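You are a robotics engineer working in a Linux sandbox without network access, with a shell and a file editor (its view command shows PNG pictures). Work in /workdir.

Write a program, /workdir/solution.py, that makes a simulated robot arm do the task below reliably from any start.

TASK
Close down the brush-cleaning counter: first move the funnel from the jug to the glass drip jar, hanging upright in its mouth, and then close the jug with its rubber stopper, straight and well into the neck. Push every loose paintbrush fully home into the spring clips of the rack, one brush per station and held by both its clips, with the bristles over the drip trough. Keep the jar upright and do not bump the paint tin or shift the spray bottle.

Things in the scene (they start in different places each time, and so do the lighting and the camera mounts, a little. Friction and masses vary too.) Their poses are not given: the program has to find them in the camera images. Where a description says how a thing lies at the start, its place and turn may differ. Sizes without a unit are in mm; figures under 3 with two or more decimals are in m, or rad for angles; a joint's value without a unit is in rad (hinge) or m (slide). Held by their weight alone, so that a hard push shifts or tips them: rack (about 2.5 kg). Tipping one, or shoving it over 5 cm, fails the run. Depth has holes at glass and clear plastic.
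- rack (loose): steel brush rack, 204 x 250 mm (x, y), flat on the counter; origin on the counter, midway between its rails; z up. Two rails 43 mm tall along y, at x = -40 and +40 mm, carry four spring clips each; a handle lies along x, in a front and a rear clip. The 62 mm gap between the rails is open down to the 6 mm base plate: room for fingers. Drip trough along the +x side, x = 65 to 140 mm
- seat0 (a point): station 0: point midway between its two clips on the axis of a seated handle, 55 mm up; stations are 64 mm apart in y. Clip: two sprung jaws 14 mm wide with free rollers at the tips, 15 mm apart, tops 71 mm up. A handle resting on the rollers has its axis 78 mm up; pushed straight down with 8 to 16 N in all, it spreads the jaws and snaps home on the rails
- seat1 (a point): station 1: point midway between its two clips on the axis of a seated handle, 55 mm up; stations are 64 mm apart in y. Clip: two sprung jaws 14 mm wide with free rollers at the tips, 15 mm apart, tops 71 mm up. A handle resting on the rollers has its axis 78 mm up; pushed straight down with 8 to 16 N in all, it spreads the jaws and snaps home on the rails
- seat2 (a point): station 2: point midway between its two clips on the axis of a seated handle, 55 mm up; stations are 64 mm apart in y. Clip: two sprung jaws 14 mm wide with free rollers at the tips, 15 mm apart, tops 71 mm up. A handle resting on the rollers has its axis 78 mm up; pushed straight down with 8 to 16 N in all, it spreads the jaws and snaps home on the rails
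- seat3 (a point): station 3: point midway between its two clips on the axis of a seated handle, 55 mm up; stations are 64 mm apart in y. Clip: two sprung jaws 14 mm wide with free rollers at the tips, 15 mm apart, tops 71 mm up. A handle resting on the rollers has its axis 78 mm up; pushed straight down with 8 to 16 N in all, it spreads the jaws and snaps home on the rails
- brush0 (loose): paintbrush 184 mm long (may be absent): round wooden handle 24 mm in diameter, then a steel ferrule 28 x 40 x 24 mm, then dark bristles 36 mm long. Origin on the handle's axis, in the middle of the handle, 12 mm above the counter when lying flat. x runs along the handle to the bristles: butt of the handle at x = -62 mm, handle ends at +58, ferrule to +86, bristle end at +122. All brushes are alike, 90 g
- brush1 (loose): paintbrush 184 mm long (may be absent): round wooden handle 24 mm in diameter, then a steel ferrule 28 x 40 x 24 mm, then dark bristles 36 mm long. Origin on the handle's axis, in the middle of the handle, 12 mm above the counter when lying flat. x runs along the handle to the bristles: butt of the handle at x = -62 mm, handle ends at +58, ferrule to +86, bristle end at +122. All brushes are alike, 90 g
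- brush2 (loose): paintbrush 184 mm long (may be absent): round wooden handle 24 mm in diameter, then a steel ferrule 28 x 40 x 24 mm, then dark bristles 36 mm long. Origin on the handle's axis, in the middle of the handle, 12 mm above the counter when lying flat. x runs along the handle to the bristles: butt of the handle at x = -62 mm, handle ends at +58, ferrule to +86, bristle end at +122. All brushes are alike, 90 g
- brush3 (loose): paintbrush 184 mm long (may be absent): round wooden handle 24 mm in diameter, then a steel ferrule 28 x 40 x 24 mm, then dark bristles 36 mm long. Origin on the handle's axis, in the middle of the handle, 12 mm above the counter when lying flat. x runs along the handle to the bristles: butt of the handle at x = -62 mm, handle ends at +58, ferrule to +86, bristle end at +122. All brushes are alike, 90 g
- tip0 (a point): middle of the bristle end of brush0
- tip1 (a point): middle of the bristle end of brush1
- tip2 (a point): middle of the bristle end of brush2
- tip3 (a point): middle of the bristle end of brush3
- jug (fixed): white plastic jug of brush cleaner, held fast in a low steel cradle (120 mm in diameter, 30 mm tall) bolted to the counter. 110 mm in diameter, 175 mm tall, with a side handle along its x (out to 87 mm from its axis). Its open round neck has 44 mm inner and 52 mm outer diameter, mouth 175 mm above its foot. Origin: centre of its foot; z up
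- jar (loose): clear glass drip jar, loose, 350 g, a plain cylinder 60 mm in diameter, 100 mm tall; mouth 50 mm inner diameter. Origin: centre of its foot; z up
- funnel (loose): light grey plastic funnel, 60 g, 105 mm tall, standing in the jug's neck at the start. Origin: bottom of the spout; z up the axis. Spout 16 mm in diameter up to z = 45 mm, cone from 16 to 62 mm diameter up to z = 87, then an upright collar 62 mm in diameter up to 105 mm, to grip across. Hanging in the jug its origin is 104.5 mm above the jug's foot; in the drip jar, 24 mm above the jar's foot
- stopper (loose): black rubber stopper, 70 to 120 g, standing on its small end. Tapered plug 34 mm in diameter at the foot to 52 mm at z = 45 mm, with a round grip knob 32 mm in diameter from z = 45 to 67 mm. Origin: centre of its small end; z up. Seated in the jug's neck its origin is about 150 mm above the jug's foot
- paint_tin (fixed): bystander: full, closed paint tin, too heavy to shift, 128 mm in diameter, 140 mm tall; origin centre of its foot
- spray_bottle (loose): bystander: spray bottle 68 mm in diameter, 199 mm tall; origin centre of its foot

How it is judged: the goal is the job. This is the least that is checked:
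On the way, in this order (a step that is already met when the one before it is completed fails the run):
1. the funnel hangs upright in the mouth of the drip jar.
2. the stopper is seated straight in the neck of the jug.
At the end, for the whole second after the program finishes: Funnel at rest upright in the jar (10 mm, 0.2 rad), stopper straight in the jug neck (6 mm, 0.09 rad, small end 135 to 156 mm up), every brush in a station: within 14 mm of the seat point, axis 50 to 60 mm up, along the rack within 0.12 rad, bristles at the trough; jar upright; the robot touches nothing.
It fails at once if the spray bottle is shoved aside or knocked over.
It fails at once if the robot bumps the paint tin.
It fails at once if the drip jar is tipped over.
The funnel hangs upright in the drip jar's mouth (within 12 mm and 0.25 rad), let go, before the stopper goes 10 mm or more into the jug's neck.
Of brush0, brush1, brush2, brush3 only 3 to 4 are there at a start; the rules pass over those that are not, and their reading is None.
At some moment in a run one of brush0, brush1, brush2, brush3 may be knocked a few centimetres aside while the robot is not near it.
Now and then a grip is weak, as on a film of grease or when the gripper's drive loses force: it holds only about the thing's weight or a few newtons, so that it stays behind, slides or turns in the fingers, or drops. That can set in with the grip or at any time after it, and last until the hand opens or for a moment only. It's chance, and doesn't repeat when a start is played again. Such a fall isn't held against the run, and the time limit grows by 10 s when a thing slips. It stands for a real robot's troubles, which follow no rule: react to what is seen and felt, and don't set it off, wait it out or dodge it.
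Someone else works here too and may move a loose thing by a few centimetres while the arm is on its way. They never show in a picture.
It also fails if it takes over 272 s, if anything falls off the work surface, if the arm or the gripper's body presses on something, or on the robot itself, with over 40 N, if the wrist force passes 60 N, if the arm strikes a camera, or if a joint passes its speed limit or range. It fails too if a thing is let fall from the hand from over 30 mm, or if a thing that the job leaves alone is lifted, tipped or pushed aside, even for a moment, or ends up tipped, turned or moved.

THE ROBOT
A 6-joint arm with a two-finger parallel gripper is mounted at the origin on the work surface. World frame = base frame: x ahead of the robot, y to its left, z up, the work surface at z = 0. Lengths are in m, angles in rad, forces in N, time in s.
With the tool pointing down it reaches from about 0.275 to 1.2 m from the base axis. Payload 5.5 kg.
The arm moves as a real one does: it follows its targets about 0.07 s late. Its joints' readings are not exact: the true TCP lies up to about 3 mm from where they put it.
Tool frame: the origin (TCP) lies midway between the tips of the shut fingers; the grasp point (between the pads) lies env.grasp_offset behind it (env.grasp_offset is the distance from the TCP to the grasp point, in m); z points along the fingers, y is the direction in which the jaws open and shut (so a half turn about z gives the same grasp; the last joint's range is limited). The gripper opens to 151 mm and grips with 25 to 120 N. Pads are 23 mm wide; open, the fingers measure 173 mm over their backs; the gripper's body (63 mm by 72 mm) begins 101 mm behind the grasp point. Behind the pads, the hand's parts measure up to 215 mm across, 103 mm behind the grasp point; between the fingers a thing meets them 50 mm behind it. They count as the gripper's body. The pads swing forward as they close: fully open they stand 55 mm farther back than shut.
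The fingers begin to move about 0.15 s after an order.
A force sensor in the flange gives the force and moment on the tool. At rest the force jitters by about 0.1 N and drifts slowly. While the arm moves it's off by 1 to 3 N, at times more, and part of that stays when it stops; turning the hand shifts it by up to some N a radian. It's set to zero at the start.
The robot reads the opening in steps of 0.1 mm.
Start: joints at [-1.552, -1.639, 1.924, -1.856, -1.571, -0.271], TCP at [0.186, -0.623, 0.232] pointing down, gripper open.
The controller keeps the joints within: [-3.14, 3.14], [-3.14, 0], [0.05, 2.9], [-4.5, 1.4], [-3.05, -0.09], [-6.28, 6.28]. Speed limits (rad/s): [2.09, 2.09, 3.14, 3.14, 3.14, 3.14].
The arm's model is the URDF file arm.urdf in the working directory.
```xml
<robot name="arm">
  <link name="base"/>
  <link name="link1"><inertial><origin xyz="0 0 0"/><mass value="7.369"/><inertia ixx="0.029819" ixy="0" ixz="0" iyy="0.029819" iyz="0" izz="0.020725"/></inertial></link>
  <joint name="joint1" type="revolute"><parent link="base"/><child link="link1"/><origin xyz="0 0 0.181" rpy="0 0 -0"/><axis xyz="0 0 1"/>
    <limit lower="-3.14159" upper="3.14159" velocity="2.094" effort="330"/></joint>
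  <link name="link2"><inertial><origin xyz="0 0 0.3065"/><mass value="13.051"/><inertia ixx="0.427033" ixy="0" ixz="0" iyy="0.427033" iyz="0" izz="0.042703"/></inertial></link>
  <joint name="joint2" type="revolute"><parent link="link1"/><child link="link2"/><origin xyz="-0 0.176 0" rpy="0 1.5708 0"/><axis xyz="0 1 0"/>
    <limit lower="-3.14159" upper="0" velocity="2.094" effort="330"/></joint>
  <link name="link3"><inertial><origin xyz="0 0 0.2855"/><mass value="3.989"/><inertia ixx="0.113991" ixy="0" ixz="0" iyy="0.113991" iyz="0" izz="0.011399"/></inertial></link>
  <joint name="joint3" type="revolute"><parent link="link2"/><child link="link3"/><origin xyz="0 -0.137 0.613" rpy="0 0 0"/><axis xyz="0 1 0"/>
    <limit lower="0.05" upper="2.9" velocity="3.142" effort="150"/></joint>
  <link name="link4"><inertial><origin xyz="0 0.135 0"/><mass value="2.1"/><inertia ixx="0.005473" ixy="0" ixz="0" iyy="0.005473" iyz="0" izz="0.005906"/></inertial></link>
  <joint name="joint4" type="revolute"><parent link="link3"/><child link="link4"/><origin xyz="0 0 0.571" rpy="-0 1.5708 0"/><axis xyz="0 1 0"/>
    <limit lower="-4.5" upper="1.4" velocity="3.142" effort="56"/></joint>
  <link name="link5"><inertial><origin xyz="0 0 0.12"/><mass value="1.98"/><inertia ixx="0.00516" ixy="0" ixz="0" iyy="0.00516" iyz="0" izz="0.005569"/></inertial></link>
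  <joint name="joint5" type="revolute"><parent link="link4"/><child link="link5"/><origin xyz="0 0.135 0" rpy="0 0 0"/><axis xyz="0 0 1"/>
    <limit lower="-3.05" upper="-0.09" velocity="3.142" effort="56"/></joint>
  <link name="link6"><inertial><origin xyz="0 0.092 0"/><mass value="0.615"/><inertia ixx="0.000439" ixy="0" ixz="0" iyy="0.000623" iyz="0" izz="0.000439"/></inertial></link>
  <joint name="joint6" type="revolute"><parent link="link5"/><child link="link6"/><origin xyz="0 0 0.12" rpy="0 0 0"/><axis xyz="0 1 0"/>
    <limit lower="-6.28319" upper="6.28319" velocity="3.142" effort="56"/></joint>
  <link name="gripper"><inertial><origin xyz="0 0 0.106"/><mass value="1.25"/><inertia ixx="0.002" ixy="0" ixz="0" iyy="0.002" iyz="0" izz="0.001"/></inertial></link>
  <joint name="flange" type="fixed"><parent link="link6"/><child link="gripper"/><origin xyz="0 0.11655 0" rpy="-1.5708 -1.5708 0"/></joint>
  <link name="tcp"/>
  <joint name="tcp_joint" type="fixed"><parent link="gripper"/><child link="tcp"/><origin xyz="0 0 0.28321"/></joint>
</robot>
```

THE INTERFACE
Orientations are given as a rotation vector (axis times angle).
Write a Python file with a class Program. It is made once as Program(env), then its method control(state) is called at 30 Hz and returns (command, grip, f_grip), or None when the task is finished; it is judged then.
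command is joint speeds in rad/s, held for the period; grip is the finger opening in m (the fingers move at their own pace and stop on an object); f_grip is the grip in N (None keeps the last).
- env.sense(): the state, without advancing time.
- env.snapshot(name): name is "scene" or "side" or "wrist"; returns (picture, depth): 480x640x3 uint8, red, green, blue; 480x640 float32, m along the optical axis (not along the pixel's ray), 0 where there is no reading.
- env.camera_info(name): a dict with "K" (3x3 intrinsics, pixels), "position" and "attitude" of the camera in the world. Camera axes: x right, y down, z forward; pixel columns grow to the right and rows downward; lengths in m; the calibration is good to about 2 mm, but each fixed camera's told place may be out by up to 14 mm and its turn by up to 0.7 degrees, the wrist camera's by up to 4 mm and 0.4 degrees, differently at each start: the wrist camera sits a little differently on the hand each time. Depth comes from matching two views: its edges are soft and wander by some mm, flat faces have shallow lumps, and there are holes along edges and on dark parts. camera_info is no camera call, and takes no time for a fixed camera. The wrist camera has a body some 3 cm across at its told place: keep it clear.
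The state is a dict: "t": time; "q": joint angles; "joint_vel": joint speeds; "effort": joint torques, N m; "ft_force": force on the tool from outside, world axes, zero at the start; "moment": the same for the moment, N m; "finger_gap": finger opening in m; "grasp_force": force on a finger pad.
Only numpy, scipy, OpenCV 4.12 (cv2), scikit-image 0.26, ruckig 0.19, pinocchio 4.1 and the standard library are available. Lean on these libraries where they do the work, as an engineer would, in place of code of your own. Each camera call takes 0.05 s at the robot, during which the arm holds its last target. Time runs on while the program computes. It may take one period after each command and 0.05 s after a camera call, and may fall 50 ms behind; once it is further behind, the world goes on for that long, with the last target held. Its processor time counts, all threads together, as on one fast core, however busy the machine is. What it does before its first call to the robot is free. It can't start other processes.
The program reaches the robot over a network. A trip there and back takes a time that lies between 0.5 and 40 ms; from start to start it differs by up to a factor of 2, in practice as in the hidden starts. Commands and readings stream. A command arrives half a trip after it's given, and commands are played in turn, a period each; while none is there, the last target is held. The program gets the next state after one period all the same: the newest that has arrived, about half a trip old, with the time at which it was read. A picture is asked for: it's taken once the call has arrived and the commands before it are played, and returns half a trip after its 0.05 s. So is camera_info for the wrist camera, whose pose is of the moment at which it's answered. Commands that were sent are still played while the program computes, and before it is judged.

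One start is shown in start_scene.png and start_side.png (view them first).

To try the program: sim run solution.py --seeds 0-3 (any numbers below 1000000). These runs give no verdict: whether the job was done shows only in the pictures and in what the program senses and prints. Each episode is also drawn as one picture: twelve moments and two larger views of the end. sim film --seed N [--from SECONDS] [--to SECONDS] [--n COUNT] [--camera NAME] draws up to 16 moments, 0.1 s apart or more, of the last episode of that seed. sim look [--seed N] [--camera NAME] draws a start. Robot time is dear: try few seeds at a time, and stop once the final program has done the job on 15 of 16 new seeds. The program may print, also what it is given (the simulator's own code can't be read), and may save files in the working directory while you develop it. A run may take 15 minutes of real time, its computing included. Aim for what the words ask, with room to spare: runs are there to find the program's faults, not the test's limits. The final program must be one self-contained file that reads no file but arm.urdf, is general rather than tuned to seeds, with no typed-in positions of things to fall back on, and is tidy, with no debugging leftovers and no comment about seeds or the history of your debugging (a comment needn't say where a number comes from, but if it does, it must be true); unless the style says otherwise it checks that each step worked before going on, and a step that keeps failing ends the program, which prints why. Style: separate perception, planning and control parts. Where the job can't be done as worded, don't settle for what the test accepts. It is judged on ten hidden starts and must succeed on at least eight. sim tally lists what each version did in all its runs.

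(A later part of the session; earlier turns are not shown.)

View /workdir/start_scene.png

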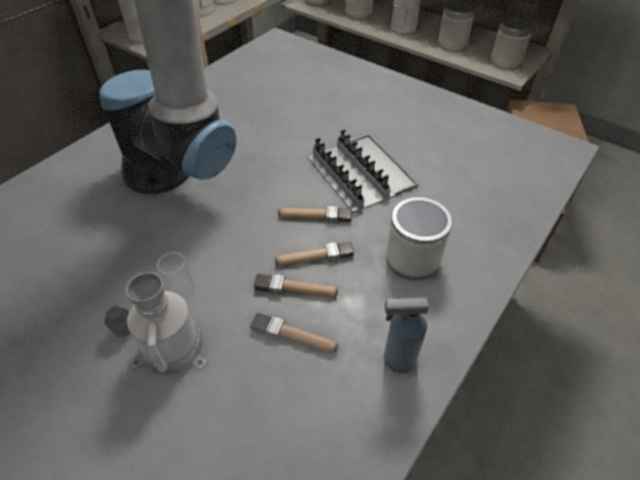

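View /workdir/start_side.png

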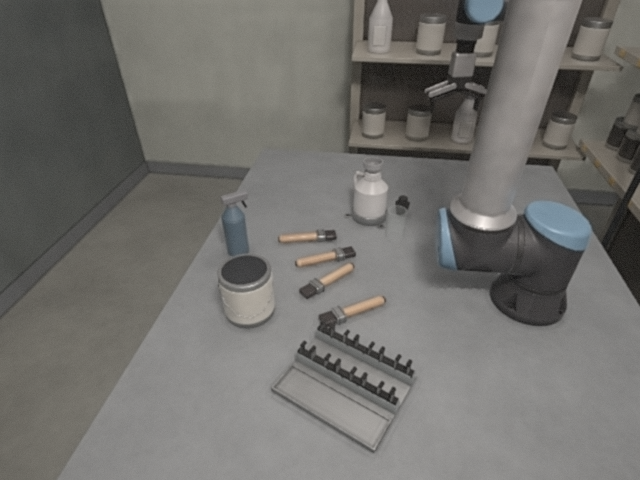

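```bash
cd /workdir && wc -l src/*.py && cat src/b_perception.py && cat probe.py off.py
```

```bash
cd /workdir && cat src/e_job.py
```

```bash
cd /workdir && cat src/a_geometry.py; ls data | head -80
```

```text
  187 src/a_geometry.py
  504 src/b_perception.py
  270 src/c_planning.py
  133 src/d_control.py
   60 src/dev.py
  457 src/e_job.py
 1611 total
# ======================================================================================================
# Perception
# ======================================================================================================

class View:
    """One colour and depth picture as points in the world, levelled on the counter.

    `seen` holds all clean points, the robot's own left out; `points` those that stand above the counter,
    and `wood` tells which of them have the colour of a brush handle.
    """

    def __init__(self, picture, depth, intrinsics, camera, on_robot):
        self.depth, self.intrinsics = depth, intrinsics
        rows, columns = np.indices(depth.shape, np.float32)
        self.rays = np.dstack([(columns - intrinsics[0, 2]) / intrinsics[0, 0],
                               (rows - intrinsics[1, 2]) / intrinsics[1, 1], np.ones_like(depth)])
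        cloud = self.rays * depth[..., None]
        self.camera = self._levelled(camera, cloud[::5, ::5][depth[::5, ::5] > 0])
        cloud = world(self.camera, cloud)

        square = np.ones((3, 3), np.uint8)
        jump = cv2.dilate(depth, square) - cv2.erode(np.where(depth > 0, depth, np.float32(9)), square)
        clean = (depth > 0) & (jump < .035 * depth) & (cloud[..., 2] > -.015) & self.in_reach(cloud)
        coarse = (depth[::2, ::2] > 0) & (cloud[::2, ::2, 2] > .006)
        coarse[coarse] = on_robot(cloud[::2, ::2][coarse])
        robot = cv2.resize(coarse.astype(np.uint8), depth.shape[::-1], interpolation=cv2.INTER_NEAREST)
        clean &= cv2.dilate(robot, np.ones((5, 5), np.uint8)) == 0

        self.seen = cloud[clean]
        raised = clean & (cloud[..., 2] > .008)
        self.points = cloud[raised]
        red, green, blue = picture[raised].astype(float).T
        self.wood = (red - blue > .085 * (red + green + blue) + 4) & (red > 1.07 * green) & (green > blue)

    @staticmethod
    def in_reach(points):
        reach = radial(points, np.zeros(2))
        return (reach > .15) & (reach < 1.1) & (points[..., 0] > -.2) & (points[..., 2] < .5)

    def _levelled(self, camera, sample):
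        """The camera pose, tilted and raised so that the counter comes out at z = 0."""
        points = world(camera, sample)
        points = points[self.in_reach(points) & (np.abs(points[:, 2]) < .04)]
        if len(points) < 500:
            return camera
        terms = np.c_[points[:, :2] - camera.translation[:2], np.ones(len(points))]
        plane = np.array([0, 0, np.median(points[:, 2])])
        for _ in range(8):
            error = np.abs(points[:, 2] - terms @ plane)
            flat = error < 2.5 * np.median(error)
            plane = np.linalg.lstsq(terms[flat], points[flat, 2], rcond=None)[0]
        tilt = pin.exp3(np.array([-plane[1], plane[0], 0]))
        return pin.SE3(tilt @ camera.rotation, camera.translation - plane[2] * Z)

    def shift(self, offset):
        self.camera, self.seen, self.points = shifted(self.camera, offset), self.seen + offset, self.points + offset

    def depth_behind(self, points):
        """How far the measured surface lies behind each point: inf at a hole, NaN outside the picture."""
        inside = local(self.camera, points)
        pixel = np.rint((inside / inside[:, 2:]) @ self.intrinsics.T).astype(int)
        shown = (inside[:, 2] > 0) & (pixel[:, :2] >= 0).all(1) & (pixel[:, :2] < self.depth.shape[::-1]).all(1)
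        measured = np.full(len(points), np.nan)
        measured[shown] = self.depth[pixel[shown, 1], pixel[shown, 0]]
        return np.where(measured == 0, np.inf, measured - inside[:, 2])


SLIDE, SHIFT, PLANAR, AXIS_FREE = [0, 1], [0, 1, 2], [0, 1, 5], [0, 1, 2, 3, 4]


def fit(distance, points, pose, free, pivot=None, scales=(.005, .0015), most=500):
    """Move a pose until the points lie on its shape.

    `free` lists which of (x, y, z, roll, pitch, yaw) may change, in the frame `pivot` (default: the pose).
    """
    pivot = pose if pivot is None else pivot
    points = points[::1 + len(points) // most]
    size = np.array([1, 1, 1, 20, 20, 20])[free]

    def moved(values):
        change = np.zeros(6)
        change[free] = values * size
        return pivot * pin.SE3(pin.exp3(change[3:]), change[:3]) * pivot.actInv(pose)

    values = np.zeros(len(free))
    for scale in scales:
        values = least_squares(lambda v: distance(local(moved(v), points)), values, loss="cauchy",
                               f_scale=scale, x_scale=.01, ftol=1e-4, max_nfev=25).x
    return moved(values)


def clusters(points, link, least):
    """Groups of points that hang together, as cells of 3 mm; groups of fewer than `least` are left out."""
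    if len(points) < least:
        return []
    points = points[thin(points, .003)]
    tree = cKDTree(points)
    labels = connected_components(tree.sparse_distance_matrix(tree, link), directed=False)[1]
    return [points[labels == label] for label in np.flatnonzero(np.bincount(labels) >= least)]


def find_standing(views, shape, around=None):
    """A tall round thing that stands on the counter, or None: the place where most points suit its outline."""
    best_score, best = 20, None
    for view in views:
        points = view.points[(view.points[:, 2] > .04) & (view.points[:, 2] < .25)]
        points = points[thin(points, .008)]
        places = points[points[:, 2] > .12] * [1, 1, 0]
        if around is not None:
            places = places[radial(places, around.translation) < .07]
        for place in places[thin(places, .008)]:
            near = points[radial(points, place) < shape.radius + .02] - place
            suits = shape.distance(near) < .006
            if 2 * suits.sum() - len(near) > best_score:
                best_score, best = 2 * suits.sum() - len(near), (view, frame(place))
    return best and refit_standing(best[0], shape, best[1])


def refit_standing(view, shape, pose):
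    """A known standing thing as this view shows it, or None."""
    near = view.points[(radial(view.points, pose.translation) < shape.radius + .03)
                       & (view.points[:, 2] > .04) & (view.points[:, 2] < shape.height + .002)]
    return fit(shape.distance, near, pose, SLIDE, most=1500) if len(near) > 100 else None


def find_jar(view):
    """The glass jar, or None, from the hole that its wall leaves in the depth picture."""
    def holes(width):
        disc = cv2.getStructuringElement(cv2.MORPH_ELLIPSE, (width, width))
        mask = cv2.morphologyEx((view.depth == 0).astype(np.uint8), cv2.MORPH_OPEN, disc)
        return [contour[:, 0] for contour in cv2.findContours(mask, cv2.RETR_LIST, cv2.CHAIN_APPROX_NONE)[0]]

    def tracks(pixels):
        """Where the pixels' rays cross the levels of the jar's foot and rim."""
        eye, rays = view.camera.translation, view.rays[pixels[:, 1], pixels[:, 0]] @ view.camera.rotation.T
        slope = rays[:, :2] / np.minimum(rays[:, 2:], -.05)
        return eye[:2] - slope * eye[2], eye[:2] + slope * (JAR.height - eye[2])

    def miss(centre, foot, rim):
        """By how much each ray misses the jar's outline; a hole's edge pixels lie about 1 mm inside it."""
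        run = rim - foot
        along = np.clip(((centre - foot) * run).sum(1) / ((run * run).sum(1) + 1e-12), 0, 1)
        return np.linalg.norm(foot + along[:, None] * run - centre, axis=1) - (JAR.radius - .001)

    wall = JAR.surface[radial(JAR.surface, np.zeros(2)) > .029] * [.93, .93, .96] + .002 * Z
    offsets = np.array([(x, y, 0) for x, y in product(np.arange(-.045, .046, .003), repeat=2)])
    best_score, best = .3, None
    for contour in sorted(holes(9), key=len, reverse=True)[:6]:
        middle = np.r_[np.mean(tracks(contour), axis=(0, 1)), 0]
        if len(contour) < 40 or not View.in_reach(middle):
            continue
        behind = view.depth_behind(((middle + offsets)[:, None] + wall).reshape(-1, 3)).reshape(len(offsets), -1)
        scores = np.isinf(behind).mean(axis=1) - 3 * (np.isfinite(behind) & (behind > 0)).mean(axis=1)
        if scores.max() > best_score:
            best_score, best = scores.max(), (middle + offsets[scores.argmax()])[:2]
    if best is None:
        return None
    foot, rim = tracks(np.vstack(holes(3)))
    outline = np.abs(miss(best, foot, rim)) < .005
    return frame([*least_squares(miss, best, args=(foot[outline], rim[outline]), loss="cauchy", f_scale=.001).x, 0])


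def find_rack(views, prior=None):
    """The rack, or None: its relief is matched to a height map, then fitted to the points.

    Without a prior the trough may come out on the wrong side; see face_trough.
    """
    cell, reach = .004, .17
    points = np.vstack([view.seen for view in views])
    if prior is None:
        raised = points[(points[:, 2] > .03) & (points[:, 2] < .08), :2]
        low, high = raised.min(axis=0) - reach, raised.max(axis=0) + reach
        yaws = np.arange(0, np.pi, .06)
    else:
        low, high = prior.translation[:2] - reach - .08, prior.translation[:2] + reach + .08
        yaws = heading(prior) + np.arange(-.6, .61, .04)
    points = points[((points[:, :2] > low) & (points[:, :2] < high)).all(axis=1)]
    relief = np.full(((high - low) / cell).astype(int) + 1, -1, np.float32)
    np.maximum.at(relief, tuple(((points[:, :2] - low) / cell).astype(int).T), points[:, 2].astype(np.float32))
    known = ((relief > -1) & (relief < .08)).astype(np.float32)
    if prior is None:
        known[cv2.dilate((relief > .12).astype(np.uint8), np.ones((9, 9), np.uint8)) > 0] = 0

    ticks = np.arange(-reach, reach, cell) + cell / 2
    grid = np.dstack(np.meshgrid(ticks, ticks, indexing="ij"))
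    over = (np.abs(grid[:, :, None] - RACK.centre[:, :2]) <= RACK.half[:, :2] + cell / 4).all(axis=3)
    model = (over * (RACK.centre + RACK.half)[:, 2]).max(axis=2).astype(np.float32)
    best_gain, pose = .15, None
    for yaw in yaws:
        spin = cv2.getRotationMatrix2D(((len(ticks) - 1) / 2,) * 2, float(np.degrees(yaw)), 1)
        template = cv2.warpAffine(model, spin, model.shape)
        gain = (2 * cv2.matchTemplate(relief * known, template, cv2.TM_CCORR)
                - cv2.matchTemplate(known, template ** 2, cv2.TM_CCORR))
        if gain.max() > best_gain:
            place = low + reach + cell * np.array(np.unravel_index(gain.argmax(), gain.shape))
            best_gain, pose = gain.max(), frame([*place, 0], yaw)
    if pose is None:
        return None
    points = np.vstack([view.points[~view.wood] for view in views])
    inside = local(pose, points)
    points = points[(np.abs(inside[:, :2]) < [.056, .14]).all(axis=1) & (inside[:, 2] > .015) & (inside[:, 2] < .075)]
    if len(points) < 150:
        return None
    jaws, rails = points[points[:, 2] > .05], points[points[:, 2] <= .05]
    return fit(RACK.distance, np.vstack([jaws, rails[::3]]), pose, PLANAR, scales=(.003, .0015), most=1500)


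def face_trough(view, rack):
    """The rack's pose with its x towards the trough, whose low outer wall tells the sides apart, or None."""
    tree = cKDTree(view.points[view.points[:, 2] < .02, :2])
    wall = np.linspace([.138, -.12, 0], [.138, .12, 0], 40)
    sides = rack, rack * turn(np.pi * Z)
    shown = [np.mean(tree.query(world(side, wall)[:, :2])[0] < .005) for side in sides]
    return sides[np.argmax(shown)] if max(shown) > .6 and np.ptp(shown) > .2 else None


def handle_distance(points):
    return np.hypot(points[:, 1], points[:, 2]) - HANDLE_RADIUS


def brush_frame(position, direction):
    """A brush's pose with its x along the direction and its y level."""
    x = unit(direction)
    y = unit(np.cross(Z, x) + 1e-9 * Y)
    return pin.SE3(np.c_[x, y, np.cross(x, y)], np.array(position, float))


def find_brushes(view):
    """The poses of all brushes that the view shows, found by their wooden handles (cylinders, by RANSAC)."""
    wood, others = view.points[view.wood], view.points[~view.wood]
    wood = wood[thin(wood, .003)]
    random, brushes = np.random.default_rng(0), []
    for _ in range(6):
        if len(wood) < 40:
            break
        rays = wood - view.camera.translation
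        centres = wood + HANDLE_RADIUS * rays / np.linalg.norm(rays, axis=1, keepdims=True)
        a, b = centres[random.integers(len(wood), size=(2, 1200))]
        span = np.linalg.norm(b - a, axis=1)
        usable = np.flatnonzero((span > .03) & (span < .12))[:300]
        if not len(usable):
            break
        middles, ways = (a + b)[usable] / 2, (b - a)[usable] / span[usable, None]
        offsets = wood[::2] - middles[:, None]
        along = np.einsum("ijk,ik->ij", offsets, ways)
        across = np.sqrt(np.abs((offsets ** 2).sum(axis=2) - along ** 2))
        best = ((np.abs(along) < .07) & (np.abs(across - HANDLE_RADIUS) < .002)).sum(axis=1).argmax()
        pose = brush_frame(middles[best], ways[best])
        for _ in range(2):
            inside = local(pose, wood)
            member = (np.abs(handle_distance(inside)) < .005) & (np.abs(inside[:, 0]) < .095)
            if member.sum() < 10:
                return brushes
            pose = pose * frame(np.median(inside[member, 0]) * X)
            pose = fit(handle_distance, wood[member], pose, [1, 2, 4, 5], scales=(.0015,))
        brush = complete_brush(view, wood[member], others, pose)
        wood = wood[~member]
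        if brush is not None:
            brushes.append(brush)
            wood = wood[BRUSH.distance(local(brush, wood)) > .005]
    return brushes


def complete_brush(view, handle, others, pose):
    """A brush's pose from its handle's axis and points, or None if these make no unbroken stretch of a handle.

    The head is at the end where other points fill its place or, if it is hidden, where that place is not seen empty.
    """
    inside = local(pose, handle)
    along = inside[np.abs(handle_distance(inside)) < .004, 0]
    covered = np.histogram(along, np.arange(-.1, .1, .007))[0] >= 7
    if np.convolve(covered, np.ones(6), "valid").max() < 6:
        return None
    ends = np.percentile(along, [.5, 99.5])
    tips = [pose.act(end * X) for end in ends]
    options = [brush_frame(tip - FERRULE * way, way) for tip, way in zip(tips, (-length_of(pose), length_of(pose)))]

    def head_cells(option):
        inside = local(option, others) - [(FERRULE + TIP) / 2, 0, 0]
        return len(thin(inside[(np.abs(inside) < [.032, .02, .016]).all(axis=1)] * [1, 1, 0], .008))

    def seen_through(option):
        top = np.array(list(product(np.linspace(FERRULE + .008, TIP - .008, 6), (-.008, 0, .008), [.01])))
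        behind = view.depth_behind(world(option, top))
        return np.mean(np.isfinite(behind) & (behind > .012))

    cells = np.array([head_cells(option) for option in options])
    head = np.argmax(cells / 40 - [seen_through(option) for option in options])
    if cells[head] >= 20:
        return options[head]
    way = length_of(options[head])
    return brush_frame(tips[1 - head] - BUTT * way, way)


def agreement(view, shape, pose, points):
    """The share of the points that lie on the shape, less the share of the shape that cannot be where it is put."""
    surface = world(pose, shape.surface)
    behind = view.depth_behind(surface)
    impossible = (np.isfinite(behind) & (behind > .012)) | (surface[:, 2] < -.004)
    return np.mean(shape.distance(local(pose, points)) < .0025) - np.mean(impossible)


def fit_turned(view, shape, points, prior):
    """(agreement, pose) of a round thing that these points belong to; it is tried first as in the prior."""
    centre = shape.surface.mean(axis=0)
    ways = [unit(np.array(way)) for way in product((-1, 0, 1), repeat=3) if sum(map(abs, way)) in (1, 2)]
    starts = [prior] + [frame_along(points.mean(axis=0) - .01 * Z - centre[2] * way, way)
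                        for way in [axis_of(prior)] + ways]
    best = -1, prior
    for start in starts:
        pose = fit(shape.distance, points, start, AXIS_FREE, start * frame(centre), most=250)
        best = max(best, (agreement(view, shape, pose, points), pose), key=lambda result: result[0])
        if best[0] > .8:
            break
    return best[0], fit(shape.distance, points, best[1], AXIS_FREE, scales=(.0015,), most=1200)


class Counter:
    """What is known of the things on the counter."""

    def __init__(self, views):
        self.jug, self.tin, self.spray = (find_standing(views, shape) for shape in (JUG, TIN, SPRAY))
        self.jar = next((jar for jar in map(find_jar, views) if jar is not None), None)
        self.rack = find_rack(views)
        for name in ("jug", "tin", "spray", "jar", "rack"):
            if getattr(self, name) is None:
                raise Failed(f"the fixed cameras do not show the {name}")
        self.jug_handle = np.empty((0, 3))

    def fix_jug(self, jug, view):
        """Take the jug's exact place, and its handle as a wrist view shows it."""
        self.jug = jug
        near = view.points[(radial(view.points, jug.translation) < .09) & (view.points[:, 2] > .08)
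                           & (view.points[:, 2] < .16)]
        self.jug_handle = near[thin(near, .008)]

    def follow_jar(self, view):
        """Update the jar's place; returns whether the view showed it."""
        jar = find_jar(view)
        if jar is not None:
            self.jar = jar
        return jar is not None

    def follow_rack(self, *views):
        """Update the rack's pose; returns whether the views showed it."""
        rack = find_rack(views, self.rack)
        if rack is not None:
            self.rack = rack
        return rack is not None

    def follow_spray(self, views):
        spray = find_standing(views, SPRAY, around=self.spray)
        if spray is not None:
            self.spray = spray

    def off_fixtures(self, points, margin):
        """Which points belong to none of the jug, the tin, the spray bottle and the rack."""
        height, from_jug = points[:, 2], radial(points, self.jug.translation)
        jug = (height < JUG.height + margin) & (from_jug < .061 + margin)
        jug |= (height > .06) & (height < .16) & (from_jug < .088 + margin)
        jug &= (height < .145) | (from_jug > .021)
        tin = (height < TIN.height + margin) & (radial(points, self.tin.translation) < TIN.radius + .01 + margin)
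        spray = radial(points, self.spray.translation) < np.where(height > .1, .06, .04) + margin
        loose = ~(jug | tin | (spray & (height < SPRAY.height + margin)))
        loose[loose] = RACK.distance(local(self.rack, points[loose])) > margin
        return loose

    def find_turned(self, view, shape, prior):
        """The funnel or the stopper in a wrist view, however it lies, or None."""
        points = view.points[radial(view.points, prior.translation) < .2]
        points = points[self.off_fixtures(points, .004)]
        for brush in find_brushes(view):
            points = points[BRUSH.distance(local(brush, points)) > .005]
        groups = [group for group in clusters(points, .015, 60)
                  if group[:, 2].max() > .03 and .03 < np.linalg.norm(np.ptp(group, axis=0)) < .2]
        best_score, best = .65, None
        for group in sorted(groups, key=lambda g: np.median(shape.distance(local(prior, g)))):
            score, pose = fit_turned(view, shape, group, prior)
            if score > best_score:
                best_score, best = score, pose
            if best_score > .8:
                break
        return best

    def find_again(self, view, thing, prior):
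        """A thing that was seen at the prior pose a moment ago, or None."""
        if thing is not A_BRUSH:
            return self.find_turned(view, thing.shape, prior)
        near = [brush for brush in find_brushes(view) if separation(brush, prior) < .08 and not self.is_seated(brush)]
        return min(near, key=lambda brush: separation(brush, prior), default=None)

    def lumps(self, view):
        """Places where a fixed camera shows something thicker than a brush that is no fixture."""
        points = view.points[(view.points[:, 2] > .032) & (view.points[:, 2] < .23) & ~view.wood]
        groups = clusters(points[self.off_fixtures(points, .012)], .015, 15)
        return [group.mean(axis=0) for group in sorted(groups, key=len, reverse=True)]

    def station_of(self, brush):
        """The station that a brush lies in or on, bristles to the trough, or None."""
        inside = self.rack.actInv(brush)
        station = int(np.abs(STATIONS - inside.translation[1]).argmin())
        offset = np.abs(inside.translation - [0, STATIONS[station], .065])
        lined_up = abs(heading(inside)) < .1 and abs(inside.rotation[2, 0]) < .4
        return station if lined_up and (offset < [.012, .006, .02]).all() else None

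    def is_seated(self, brush):
        at_clips = world(brush, np.outer([-.04, .04], X))[:, 2]
        return self.station_of(brush) is not None and np.abs(at_clips - SEAT_HEIGHT).max() < .005

    def find_held(self, view, held, tool, gap):
        """The thing as it now sits in the fingers, or None. The pads let it slide and turn about the tool's y."""
        grip = tool * frame([0, 0, -setback(gap) - .01])
        if held.thing is A_BRUSH:
            for brush in find_brushes(view):
                if BRUSH.distance(local(brush, grip.translation[None]))[0] < .025:
                    inside = tool.actInv(brush)
                    x = unit(length_of(inside) * [1, 0, 1])
                    y = -Y if x[0] > 0 else Y
                    return Held(A_BRUSH, pin.SE3(np.c_[x, y, np.cross(x, y)], inside.translation * [1, 0, 1]))
            return None
        shape, prior = held.thing.shape, tool * held.pose
        points = view.points[np.linalg.norm(view.points - grip.translation, axis=1) < shape.height + .01]
        groups = [group for group in clusters(points[self.off_fixtures(points, .004)], .012, 30)
                  if np.linalg.norm(group - grip.translation, axis=1).min() < .04]
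        if not groups:
            return None
        points = np.vstack(groups)
        slid = fit(shape.distance, points, prior, SHIFT)
        turned = fit(shape.distance, points, slid, SHIFT + [4], grip)
        pose = slid if angle(axis_of(slid), axis_of(turned)) < .05 else turned
        score = agreement(view, shape, pose, points)
        if score < .6:
            score, pose = fit_turned(view, shape, points, prior)
        return Held(held.thing, tool.actInv(pose)) if score > .5 else None


def neighbours(view, shape, pose):
    """The points round a thing that belong to other things."""
    points = view.points[radial(view.points, pose.translation) < .25]
    points = points[shape.distance(local(pose, points)) > .009]
    return np.vstack([np.empty((0, 3)), *clusters(points, .008, 12)])


def free_places(views):
    """Places with a stretch of bare counter all round them."""
    tree = cKDTree(np.vstack([view.points[view.points[:, 2] > .016, :2] for view in views]))
    disc = np.array([(x, y, 0) for x, y in product(np.arange(-.16, .161, .02), repeat=2) if np.hypot(x, y) < .16])
    places = []
    for reach, bearing in product(np.arange(.42, .8, .06), np.arange(-1.5, 1.51, .1)):
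        place = reach * np.array([np.cos(bearing), np.sin(bearing), 0])
        bare = np.any([np.abs(view.depth_behind(place + disc)) < .015 for view in views], axis=0)
        if bare.mean() > .96 and len(tree.query_ball_point(place[:2], .16)) < 10:
            places.append(place)
    return places


class Cameras:
    """Takes views, and keeps the corrections to what is told of the cameras' mounts."""

    FIXED = ("scene", "side")

    def __init__(self, env, arm):
        self.env, self.arm = env, arm
        self.info = {name: env.camera_info(name) for name in self.FIXED + ("wrist",)}
        self.mount = {name: pin.SE3(pin.exp3(np.array(info["attitude"])), np.array(info["position"]))
                      for name, info in self.info.items()}
        self.mount["wrist"] = arm.pose(env.sense()["q"]).actInv(self.mount["wrist"])

    def take(self, name):
        picture, depth = self.env.snapshot(name)
        state = self.env.sense()
        tool, hand = self.arm.pose(state["q"]), hand_shape(pad_gap(state))
        centres, radii = self.arm.spheres(state["q"])
        margin = .004 if name == "wrist" else .03

        def on_robot(points):
            on_arm = (np.linalg.norm(points[:, None] - centres, axis=2) < radii + .03).any(axis=1)
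            return on_arm | (hand.distance(local(tool, points)) < margin)

        camera = tool * self.mount[name] if name == "wrist" else self.mount[name]
        return View(picture, depth, np.array(self.info[name]["K"]), camera, on_robot)

    def fixed(self):
        return [self.take(name) for name in self.FIXED]

    def calibrate(self, tools, sightings, fixed_views):
        """Correct the mounts, and the given fixed views, from sightings of the jug; returns its true place.

        The wrist camera saw it from two tool poses half a turn apart, so its sideways error cancels.
        """
        spread = (tools[0].rotation - tools[1].rotation)[:2, :2]
        error = np.r_[np.linalg.solve(spread, (sightings[1].translation - sightings[0].translation)[:2]), 0]
        if np.linalg.norm(error) > .01:
            raise Failed("the two wrist views of the jug do not agree")
        self.mount["wrist"] = shifted(self.mount["wrist"], error)
        place = shifted(sightings[0], tools[0].rotation @ error * [1, 1, 0])
        for name, view in zip(self.FIXED, fixed_views):
            sighting = find_standing([view], JUG, around=place)
            if sighting is not None:
                view.shift(place.translation - sighting.translation)
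                self.mount[name] = shifted(self.mount[name], place.translation - sighting.translation)
        return place


import numpy as np, pickle, time, os
class Program:
    def __init__(s, env):
        s.env=env
    def control(s, st):
        e=s.env
        print(st, e.grasp_offset, [a for a in dir(e) if not a.startswith('_')])
        d={}
        for n in ['scene','side','wrist']:
            d[n]=(e.snapshot(n), e.camera_info(n)); print(n,d[n][1], e.sense()['t'])
        d['st']=st
        os.makedirs('data',exist_ok=True)
        pickle.dump(d,open('data/p_%d.pkl'%int(time.time()*1000),'wb'))
        return None
import pickle,glob,time,sys,os
exec(open('solution.py').read())
np.set_printoptions(precision=4,suppress=True,linewidth=170)
def S(p): return None if p is None else np.r_[p.translation,heading(p),p.rotation[2,0],angle(axis_of(p),Z)].round(4).tolist()
arm=Arm()
def raw(run,i): return pickle.load(open(f'data/{run}/{i}.pkl','rb'))
def load(run,i):
    n,(c,z),m,K,st=raw(run,i)
    class E:
        def snapshot(s,_): return c,z.astype('f4')/1e4
        def sense(s): return st
    cam=Cameras.__new__(Cameras);cam.env=E();cam.arm=arm;cam.info={n:{'K':K}};cam.mount={k:pin.SE3(v) for k,v in m.items()}
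    v=cam.take(n);v.rgb=c;v.st=st;v.cam=cam
    return v
def setup(run):
    C=Counter([load(run,0),load(run,1)]);v=load(run,4);C.fix_jug(refit_standing(v,JUG,C.jug),v)
    return C,Planner(arm,C,v.cam)
def sheet(run,ids,out='pics/m.png'):
    ims=[cv2.putText(raw(run,i)[1][0][:,:,::-1].copy(),str(i),(5,25),0,.8,(0,255,255),2) for i in ids]
    while len(ims)%3: ims.append(ims[0]*0)
    cv2.imwrite(out,np.vstack([np.hstack(ims[i:i+3]) for i in range(0,len(ims),3)]))
```

```text
# ======================================================================================================
# The job
# ======================================================================================================

class Job:
    """The steps of the job. Each looks first, acts if need be, and looks again to see that it worked."""

    TRIES = 6
    FEELING_SPEED = .02

    def __init__(self, env, state):
        self.arm = Arm()
        self.robot = Robot(self.arm, state)
        self.cameras = Cameras(env, self.arm)
        self.counter = self.planner = None
        self.held = None

    def report(self, text):
        print(f"{self.robot.state['t']:6.1f} s  {text}")

    def run(self):
        try:
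            stopper, brush_count = yield from self.survey()
            funnel = yield from self.hang_funnel(shifted(self.counter.jug, FUNNEL_IN_JUG * Z))
            stopper = yield from self.close_jug(stopper)
            yield from self.rack_brushes(brush_count)
            yield from self.hang_funnel(funnel)
            yield from self.close_jug(stopper)
            self.report("the counter is closed down")
        except Failed as reason:
            self.report(f"giving up: {reason}")
        yield from self.robot.wait(.3)

    # ---- moving and looking ----

    def travel(self, goal, opening=None):
        """Up, across and down to a tool pose; the fingers take the new opening on the way.

        It stops early if what is carried has been lost.
        """
        robot = self.robot
        gaps = [robot.gap] if opening is None else [robot.gap, opening]
        up, over = self.planner.route(robot.q, goal, gaps, self.held)
        yield from robot.move_line(self.arm.pose(up))
        if self.held and robot.is_empty:
            return
        if opening is not None:
            robot.opening = opening
        yield from robot.move_joints(over)
        if self.held and robot.is_empty:
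            return
        if opening is not None:
            yield from robot.open_to(opening)
        yield from robot.move_line(goal)

    def look(self):
        yield from self.robot.settle()
        return self.cameras.take("wrist")

    def look_at(self, place, height=.2):
        """A wrist view of a place from above, or None if the arm cannot get there."""
        opening = None if self.held else FULLY_OPEN
        goal = self.planner.viewpoint(self.robot.q, place, max(height, place[2] + .09),
                                      self.cameras.mount["wrist"].translation, opening or self.robot.gap)
        if goal is None:
            return None
        yield from self.travel(goal, opening)
        return (yield from self.look())

    def overview(self):
        """Fresh views from the fixed cameras; the spray bottle is loose, so its place is kept up to date."""
        views = self.cameras.fixed()
        self.counter.follow_spray(views)
        return views

    def sweep(self):
        """Places from which the wrist camera covers the stretch of counter that the things stand on."""
        counter = self.counter
        things = counter.jug, counter.jar, counter.tin, counter.spray, counter.rack
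        known = np.array([pose.translation for pose in things])
        low, high = known.min(axis=0), known.max(axis=0)
        return [np.array([x, y, 0]) for way, x in zip((1, -1), (low[0], high[0] - .08))
                for y in np.linspace(low[1] - .08, high[1], 4)[::way]]

    def survey(self):
        """Find everything roughly, then calibrate the cameras on the jug. Returns (stopper, number of brushes)."""
        views = self.cameras.fixed()
        counter = self.counter = Counter(views)
        self.planner = Planner(self.arm, counter, self.cameras)
        brush_count = max(len(find_brushes(view)) for view in views)

        above = frame(counter.jug.translation + .27 * Z, heading(self.robot.tool)) * turn(np.pi * X)
        yield from self.travel(above)
        tools, sightings = [], []
        for last_joint in 0, np.pi if self.robot.q[5] < 0 else -np.pi:
            yield from self.robot.move_joints(self.robot.q + [0, 0, 0, 0, 0, last_joint])
            view = yield from self.look()
            tools.append(self.robot.tool)
            sightings.append(refit_standing(view, JUG, counter.jug))
            if sightings[-1] is None:
                raise Failed("the wrist camera does not show the jug")
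        jug = self.cameras.calibrate(tools, sightings, views)
        counter = self.counter = Counter(views)
        counter.fix_jug(jug, self.cameras.take("wrist"))
        self.planner = Planner(self.arm, counter, self.cameras)
        low_lumps = [lump for view in views for lump in counter.lumps(view)
                     if lump[2] < .08 and radial(lump, counter.rack.translation) > .16]
        return frame(low_lumps[0] * [1, 1, 0]) if low_lumps else counter.jug, brush_count

    def seek(self, thing, guess):
        """(pose, view) of the funnel or the stopper: where it should be, or else wherever it has got to."""
        def places():
            yield world(guess, thing.shape.surface).mean(axis=0)
            lumps = np.array([lump for view in self.overview() for lump in self.counter.lumps(view)]).reshape(-1, 3)
            yield from sorted(lumps[thin(lumps, .06)], key=lambda lump: radial(lump, guess.translation))[:5]
            yield from self.sweep()

        for number, place in enumerate(places()):
            view = yield from self.look_at(place)
            pose = view and self.counter.find_turned(view, thing.shape, frame(place) if number else guess)
            if pose is not None:
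                return pose, view
        raise Failed(f"the {thing.name} is nowhere to be seen")

    # ---- picking up and letting go ----

    def pick(self, thing, pose, view):
        """Grip a thing and lift it a little, after a last look from close above. Returns whether it is held."""
        robot, clutter = self.robot, np.empty((0, 3))
        robot.last_held_at = None
        for _ in range(self.TRIES):
            clutter = np.vstack([clutter, neighbours(view, thing.shape, pose)])
            clutter = clutter[thin(clutter, .006)]
            grasp = self.planner.grasp(robot.q, thing, pose, clutter)
            if grasp is None:
                self.report(f"there is no room to grip the {thing.name}")
                if thing is A_BRUSH:
                    yield from self.drag_clear(pose, clutter)
                return False
            top = world(pose, thing.shape.surface)[:, 2].max()
            hover = shifted(grasp.tool, (top + .02 - lowest(grasp.tool, hand_shape(grasp.opening))) * Z)
            if self.is_near(hover) and robot.gap < FULLY_OPEN - .01:
                yield from robot.open_to(grasp.opening)
                yield from robot.move_line(hover)
                if (yield from self.take(grasp, Held(thing, grasp.tool.actInv(pose)))):
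                    return True
                self.report(f"the grip on the {thing.name} did not take")
            else:
                yield from self.travel(hover, grasp.opening)
            view = yield from self.look()
            pose = self.counter.find_again(view, thing, pose)
            if pose is None:
                self.report(f"the {thing.name} is not under the hand")
                return False
        return False

    def take(self, grasp, held):
        """Go down, grip and lift. Returns whether the grip is firm; if not, the thing is left where it was."""
        robot = self.robot
        if (yield from robot.move_line(grasp.tool, self.FEELING_SPEED, force_limit=7)):
            yield from robot.grip(held.thing.grip_force)
            if robot.is_gripping and abs(robot.gap - grasp.width) < .006:
                came_free = yield from robot.move_line(shifted(grasp.tool, .015 * Z), .03, force_limit=35)
                if came_free and robot.is_gripping:
                    self.held = held
                    return True
                if not robot.is_empty:
                    yield from robot.move_line(shifted(grasp.tool, .001 * Z), self.FEELING_SPEED, force_limit=4)
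        yield from self.let_go(grasp.opening)
        return False

    def held_height(self):
        return self.robot.tool.act(self.held.pose.translation)[2]

    def bringing(self, position):
        """The tool's pose, shifted so that the held thing's origin comes to the position."""
        tool = self.robot.tool
        return shifted(tool, position - tool.act(self.held.pose.translation))

    def is_near(self, goal):
        tool = self.robot.tool
        return separation(tool, goal) < .008 and np.linalg.norm(pin.log3(tool.rotation.T @ goal.rotation)) < .1

    def let_go(self, opening=None):
        """Open the fingers and rise clear."""
        yield from self.robot.open_to(opening or self.robot.gap + .018)
        yield from self.robot.wait(.2)
        self.held = None
        yield from self.robot.move_line(shifted(self.robot.tool, .04 * Z), .12)

    def check_hand(self):
        """Look at what is held. Returns the view, or None if the thing has been lost."""
        view = yield from self.look()
        if self.robot.is_empty:
            self.report(f"the {self.held.thing.name} has slipped out of the fingers")
            self.held = None
            return None
        self.held = self.counter.find_held(view, self.held, self.robot.tool, self.robot.gap) or self.held
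        return view

    def line_up(self, goal, follow=None, look_aside=None):
        """Bring the held thing over its place, correcting until a look finds nothing more to correct.

        goal() gives the tool pose, or None if the grip does not suit, in which case the thing is laid down.
        If the place can move, follow(view) updates it, and look_aside() finds it when the hand hides it.
        Returns whether the thing is still held and lined up.
        """
        for _ in range(self.TRIES):
            hover = goal()
            if hover is None:
                break
            yield from self.travel(hover)
            view = yield from self.check_hand()
            if view is None:
                return False
            if follow and not follow(view) and look_aside:
                yield from look_aside()
                look_aside = None
            hover = goal()
            if hover is not None and self.is_near(hover):
                yield from self.robot.move_line(hover)
                return True
        yield from self.lay_down()
        return False

    def lay_down(self):
        """Lay the held thing on its side on a free stretch of counter, to be gripped afresh."""
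        robot, thing = self.robot, self.held.thing
        self.report(f"laying the {thing.name} down to grip it afresh")
        goal = self.planner.laid_down(robot.q, self.held, robot.gap, free_places(self.overview()))
        yield from self.travel(shifted(goal, .1 * Z))
        if (yield from self.check_hand()) is None:
            return
        goal = self.planner.laid_down(robot.q, self.held, robot.gap, [goal.translation * [1, 1, 0]])
        yield from robot.move_line(shifted(goal, .015 * Z), .1)
        # With the lightest grip, a thing that meets the counter aslant swivels flat between the pads.
        robot.grip_force = 25
        spare = lowest(goal, hand_shape(robot.gap)) - .005
        sink = max(0, spare if thing is A_BRUSH else min(spare, .002))
        yield from robot.move_line(shifted(goal, -sink * Z), self.FEELING_SPEED, force_limit=12)
        yield from self.let_go()

    def last_seen(self, pose):
        """Where to look for a thing that was picked up at this pose and has left the hand early."""
        place = self.robot.last_held_at
        return pose if place is None or radial(place, pose.translation) < .03 else frame(place * [1, 1, 0])

    # ---- the funnel ----

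    def hang_funnel(self, guess):
        robot, counter = self.robot, self.counter

        def over_jar():
            return self.planner.upright_over(robot.q, self.held, robot.gap, counter.jar.translation + .13 * Z)

        for _ in range(self.TRIES):
            funnel, view = yield from self.seek(A_FUNNEL, guess)
            if abs(funnel.translation[2] - FUNNEL_IN_JAR) < .006 and angle(axis_of(funnel), Z) < .12:
                counter.jar = frame(funnel.act(.076 * Z) * [1, 1, 0])
                self.report("the funnel hangs in the jar")
                return funnel
            if ((yield from self.pick(A_FUNNEL, funnel, view))
                    and (yield from self.line_up(over_jar, counter.follow_jar, self.view_jar))):
                yield from self.lower_funnel()
                guess = shifted(counter.jar, FUNNEL_IN_JAR * Z)
            else:
                guess = self.last_seen(funnel)
        raise Failed("the funnel would not hang upright in the jar")

    def lower_funnel(self):
        """Lower the funnel into the jar in stages, centring it afresh after each, and let it go just above its seat."""
        robot, counter = self.robot, self.counter
        stages = [(.105, .06, 6), (.06, .03, 4), (FUNNEL_IN_JAR + .002, .02, 2.5)]
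        for _ in range(len(stages) + self.TRIES):
            height, speed, force_limit = stages[0]
            goal = self.bringing(counter.jar.translation + height * Z)
            arrived = yield from robot.move_line(goal, speed, force_limit)
            if self.held_height() < FUNNEL_IN_JAR + .008:
                break
            if arrived:
                stages.pop(0)
            else:
                yield from robot.move_line(shifted(robot.tool, .01 * Z), .05)
            view = yield from self.check_hand()
            if view is None:
                return
            counter.follow_jar(view)
            yield from robot.move_line(self.bringing(counter.jar.translation + self.held_height() * Z), .05)
        else:
            yield from self.lay_down()
            return
        yield from self.let_go()

    def view_jar(self):
        for _ in range(3):
            view = yield from self.look_at(self.counter.jar.translation, .28)
            if view and self.counter.follow_jar(view):
                return
            for view in self.overview():
                self.counter.follow_jar(view)
        raise Failed("the wrist camera does not show the jar")

    # ---- the stopper ----

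    def close_jug(self, guess):
        jug = self.counter.jug.translation
        for _ in range(self.TRIES):
            stopper, view = yield from self.seek(A_STOPPER, guess)
            in_neck = radial(stopper.translation, jug) < .005 and -.012 < stopper.translation[2] - STOPPER_IN_JUG < .004
            if in_neck and angle(axis_of(stopper), Z) < .06:
                self.report("the stopper is seated in the jug")
                return stopper
            if (yield from self.pick(A_STOPPER, stopper, view)) and (yield from self.push_stopper_in()):
                guess = frame(jug + STOPPER_IN_JUG * Z)
            else:
                guess = self.last_seen(stopper)
        raise Failed("the stopper would not seat straight in the jug")

    def push_stopper_in(self):
        """Press the held stopper into the neck. Returns whether it was let go there."""
        robot, jug = self.robot, self.counter.jug.translation

        def over_neck():
            return self.planner.upright_over(robot.q, self.held, robot.gap, jug + (JUG.height + .035) * Z)

        for _ in range(3):
            if not (yield from self.line_up(over_neck)):
                return False
            near_seat = self.bringing(jug + (STOPPER_IN_JUG + .007) * Z)
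            yield from robot.move_line(near_seat, self.FEELING_SPEED, force_limit=5)
            yield from robot.press(self.held_height() - STOPPER_IN_JUG + .012, 22)
            if self.held_height() < JUG.height - .012:
                yield from self.let_go()
                return True
            self.report("the stopper caught on the rim")
        yield from self.lay_down()
        return False

    # ---- the brushes ----

    def rack_brushes(self, count):
        counter, awkward = self.counter, []
        for number in range(4 + 2 * self.TRIES):
            view = yield from (self.view_rack() if number else self.orient_rack())
            brushes = find_brushes(view)
            seated = {counter.station_of(brush): brush for brush in brushes if counter.is_seated(brush)}
            perched = [brush for brush in brushes if counter.station_of(brush) not in (None, *seated)]
            self.report(f"brushes seated in stations {sorted(seated)}")
            if perched:
                yield from self.push_home(perched[0])
                continue
            if len(seated) == len(STATIONS):
                return
            found = yield from self.seek_brush(brushes, list(seated.values()), awkward, len(seated) < max(count, 3))
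            if found is None:
                if len(seated) < max(count, 3):
                    raise Failed("a brush is missing and is nowhere to be seen")
                return
            if (yield from self.pick(A_BRUSH, *found)):
                yield from self.seat_brush(min(set(range(len(STATIONS))) - set(seated)))
            else:
                awkward.append(found[0])
        raise Failed("not all brushes would go into the rack")

    def orient_rack(self):
        """A view of the whole rack, which settles on which side its trough lies."""
        for height in .26, .32, .38:
            view = yield from self.view_rack(height)
            rack = face_trough(view, self.counter.rack)
            if rack is not None:
                self.counter.rack = rack
                return view
        raise Failed("the rack's trough cannot be made out")

    def view_rack(self, height=.2):
        for _ in range(3):
            view = yield from self.look_at(self.counter.rack.translation, height)
            if view and self.counter.follow_rack(view):
                return view
            self.counter.follow_rack(*self.overview())
        raise Failed("the wrist camera does not show the rack")

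    def seek_brush(self, glimpsed, seated, awkward, some_left):
        """(pose, view) of a loose brush, or None. Those by the rack come first, those that gave trouble last."""
        def is_loose(brush):
            return all(separation(brush, other) > .03 for other in seated) and not self.counter.is_seated(brush)

        def rank(brush):
            return separation(brush, self.counter.rack) + sum(separation(brush, other) < .06 for other in awkward)

        leads = [brush for view in self.overview() for brush in find_brushes(view)] + glimpsed
        places = [brush.translation for brush in sorted(filter(is_loose, leads), key=rank)]
        for place in places + (self.sweep() if some_left else []):
            view = yield from self.look_at(place)
            loose = list(filter(is_loose, find_brushes(view))) if view else []
            if loose:
                return min(loose, key=lambda brush: radial(brush.translation, place)), view
        return None

    def push_with_tips(self, touching, opening, depth, force, shift=None):
        """Push down with the finger tips from a tool pose where they just touch, and drag sideways if asked."""
        robot = self.robot
        yield from self.travel(shifted(touching, .02 * Z), opening)
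        yield from robot.move_line(shifted(touching, .003 * Z), self.FEELING_SPEED, force_limit=7)
        if (yield from robot.press(depth, force)) and shift is not None:
            yield from robot.move_line(shifted(robot.tool, shift), .03, force_limit=15)
        yield from robot.move_line(shifted(robot.tool, .05 * Z), .12)

    def push_home(self, brush):
        self.report("pushing home a brush that lies on its clips")
        touching = frame(brush.act(HANDLE_RADIUS * Z), heading(self.counter.rack)) * turn(np.pi * X)
        if length_of(touching) @ length_of(self.robot.tool) < 0:
            touching = touching * turn(np.pi * Z)
        yield from self.push_with_tips(touching, .001, .035, 26)

    def drag_clear(self, brush, clutter):
        plan = self.planner.drag(self.robot.q, brush, clutter)
        if plan is not None:
            self.report("dragging the brush into the open")
            yield from self.push_with_tips(plan[0], CRADLE, .01, 8, plan[1])

    def seat_brush(self, station):
        robot = self.robot

        def over_station(height):
            tool = self.planner.in_station(self.held, station)
            return tool and shifted(tool, (height - SEAT_HEIGHT) * Z)

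        if not (yield from self.line_up(lambda: over_station(.21), self.counter.follow_rack, self.view_rack)):
            return
        for _ in range(self.TRIES):
            yield from robot.move_line(over_station(.095), .15, force_limit=12)
            view = yield from self.check_hand()
            if view is None:
                return
            self.counter.follow_rack(view)
            if over_station(.095) is None:
                break
            if self.is_near(over_station(.095)):
                yield from robot.move_line(over_station(.095))
                yield from robot.move_line(over_station(ROLLER_HEIGHT + .004), self.FEELING_SPEED, force_limit=6)
                yield from robot.press(self.held_height() - SEAT_HEIGHT + .006, 26)
                yield from self.let_go()
                return
        yield from self.lay_down()


class Program:
    def __init__(self, env):
        self.env, self.job, self.commands = env, None, None

    def control(self, state):
        if self.job is None:
            self.job = Job(self.env, state)
            self.commands = self.job.run()
        self.job.robot.state = state
        return next(self.commands, None)
```

```text
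"""Close down the brush-cleaning counter: funnel into the jar, stopper into the jug, brushes into the rack.

The parts, in order: geometry (shapes of the things and of the hand), perception (pictures to poses),
planning (grasps, placements, routes), control (trajectories, force, fingers) and the job that ties them
together. Motions are generators that yield one command per control period. Units are m, rad, N and s.
"""
from dataclasses import dataclass
from itertools import product

import cv2
import numpy as np
import pinocchio as pin
from ruckig import InputParameter, Ruckig, Trajectory
from scipy.optimize import least_squares
from scipy.sparse.csgraph import connected_components
from scipy.spatial import cKDTree

cv2.setNumThreads(1)

PERIOD = 1 / 30
X, Y, Z = np.eye(3)


class Failed(Exception):
    """A step cannot be done; the message says why."""


# ======================================================================================================
# Geometry
# ======================================================================================================

def unit(v):
    return v / np.linalg.norm(v)


def angle(a, b):
    return np.arctan2(np.linalg.norm(np.cross(a, b)), a @ b)


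def frame(position, yaw=0.0):
    return pin.SE3(pin.exp3(yaw * Z), np.array(position, float))


def frame_along(position, axis):
    """A pose whose z is the given axis."""
    return pin.SE3(pin.Quaternion.FromTwoVectors(Z, axis).matrix(), np.array(position, float))


def turn(rotation_vector):
    return pin.SE3(pin.exp3(rotation_vector), np.zeros(3))


def shifted(pose, offset):
    return pin.SE3(pose.rotation, pose.translation + offset)


def axis_of(pose):
    return pose.rotation[:, 2].copy()


def length_of(pose):
    return pose.rotation[:, 0].copy()


def heading(pose):
    return np.arctan2(pose.rotation[1, 0], pose.rotation[0, 0])


def separation(a, b):
    return np.linalg.norm(a.translation - b.translation)


def local(pose, points):
    return (points - pose.translation) @ pose.rotation


def world(pose, points):
    return points @ pose.rotation.T + pose.translation


def radial(points, centre):
    return np.linalg.norm(points[..., :2] - centre[:2], axis=-1)


def thin(points, cell):
    """Indices of one point per cubic cell."""
    keys = np.floor(points / cell).astype(np.int64) @ np.array([1, 1 << 20, 1 << 40])
    return np.unique(keys, return_index=True)[1]


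class Turned:
    """A surface of revolution about z, from its (radius, height) outline in mm."""

    def __init__(self, *outline):
        outline = np.array(outline) / 1000
        self.start, self.step = outline[:-1], np.diff(outline, axis=0)
        self.radius, self.height = outline.max(axis=0)
        rings = np.vstack([np.linspace(a, a + d, 2 + int(np.linalg.norm(d) / .008))
                           for a, d in zip(self.start, self.step)])
        self.surface = np.array([(r * np.cos(a), r * np.sin(a), z) for r, z in rings
                                 for a in np.linspace(0, 2 * np.pi, 1 + int(r / .0013), endpoint=False)])

    def distance(self, points):
        r = np.hypot(points[:, :1], points[:, 1:2]) - self.start[:, 0]
        z = points[:, 2:] - self.start[:, 1]
        dr, dz = self.step.T
        along = np.clip((r * dr + z * dz) / (dr * dr + dz * dz), 0, 1)
        return np.sqrt(((r - along * dr) ** 2 + (z - along * dz) ** 2).min(axis=1))


class Boxes:
    """A union of boxes, each given as (x0, x1, y0, y1, z0, z1) in mm."""

    def __init__(self, *boxes):
        bounds = np.array(boxes).reshape(-1, 3, 2) / 1000
        self.centre, self.half = bounds.mean(axis=2), np.abs(bounds[..., 1] - bounds[..., 0]) / 2
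        self.surface = np.array([corner for box in bounds for corner in product(*box)])

    def distance(self, points):
        """Signed: negative inside."""
        x, y, z = (np.abs(points[:, i:i + 1] - self.centre[:, i]) - self.half[:, i] for i in range(3))
        outside = np.sqrt(np.maximum(x, 0) ** 2 + np.maximum(y, 0) ** 2 + np.maximum(z, 0) ** 2)
        return (outside + np.minimum(np.maximum(np.maximum(x, y), z), 0)).min(axis=1)


FUNNEL = Turned((6.2, 0), (6.2, 45), (29.2, 87), (29.7, 105))  # its inside, which is what shows from above
STOPPER = Turned((0, 0), (17, 0), (26, 45), (15.5, 45), (15.5, 67), (0, 67))
JUG = Turned((54, 0), (54, 110), (52, 121), (28, 145), (27, 175), (22, 175))
TIN = Turned((62, 0), (62, 140), (0, 140))
SPRAY = Turned((34, 0), (34, 125), (31, 137), (16, 162), (13, 199), (0, 199))
JAR = Turned((30, 0), (30, 100), (25, 100))
BRUSH = Boxes((-62, 58, -12, 12, -12, 12), (58, 122, -20, 20, -12, 12))
HANDLE_RADIUS, BUTT, FERRULE, TIP = .012, -.059, .058, .122  # BUTT: where the bare wood ends

STATIONS = np.array([-.096, -.032, .032, .096])
SEAT_HEIGHT, ROLLER_HEIGHT = .055, .078
RACK = Boxes((-64, 65, -125, 125, 0, 6), (65, 140, -125, 125, 0, 3),
             *[(x - 9, x + 9, -125, 125, 0, 43) for x in (-40, 40)],
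             *[(x - 7, x + 7, y + side * 8, y + side * 16, 43, 71)
               for x, y, side in product((-40, 40), STATIONS * 1000, (-1, 1))])
FUNNEL_IN_JUG, FUNNEL_IN_JAR, STOPPER_IN_JUG = .1045, .024, .150

FINGER_LINK, PAD_HALF_WIDTH, FULLY_OPEN = .080, .0115, .151
FINGER_STIFFNESS = 12400


def pad_gap(state):
    """The gap between the pads: the fingers give under load, so the reading alone is too small."""
    return state["finger_gap"] + state["grasp_force"] / FINGER_STIFFNESS


def setback(gap):
    """How far behind the TCP the finger tips stand at this opening."""
    return FINGER_LINK - np.sqrt(FINGER_LINK ** 2 - (gap / 2) ** 2)


@dataclass(frozen=True)
class Thing:
    """Something to be moved: its shape, how hard it is gripped, and its axis and that axis's slope when lying."""
    name: str
    shape: object
    grip_force: float
    axis: tuple
    lying_slope: float


A_FUNNEL = Thing("funnel", FUNNEL, 45, (0, 0, 1), .26)
A_STOPPER = Thing("stopper", STOPPER, 60, (0, 0, 1), .20)
A_BRUSH = Thing("brush", BRUSH, 80, (1, 0, 0), 0)


@dataclass(frozen=True)
class Held:
    """A thing in the fingers, with its pose in the tool frame."""
    thing: Thing
    pose: pin.SE3


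def hand_shape(gap):
    """The hand in the tool frame: pads, knuckles, links, body, and the camera with its bracket."""
    y, z = 500 * gap, -1000 * setback(gap)
    finger = [(12, y, y + 11, z - 45, z), (15, y - 2, y + 19, z - 62, z - 42), (21, y, y + 37, z - 91, z - 59)]
    return Boxes(*[(-x, x, side * y0, side * y1, z0, z1) for x, y0, y1, z0, z1 in finger for side in (-1, 1)],
                 (-15, 15, -y, y, -160, z - 46), (-21, 21, -y - 28, y + 28, -160, z - 68),
                 (-32, 32, -42, 42, -283, -119), (30, 120, -45, 15, -255, -203))


23537425
24037201
24046601
24556415
24612184
25157542
25163006
25317840
25349107
25525954
25526568
25532038
25724710
25732340
25737113
25799939
25990852
26070248
26123175
26690183
26698975
26723304
c_1799222299852.pkl
p_1799221919858.pkl
p_1799221920455.pkl
s_1799222051052.pkl
s_1799222051386.pkl
s_1799222051895.pkl
```

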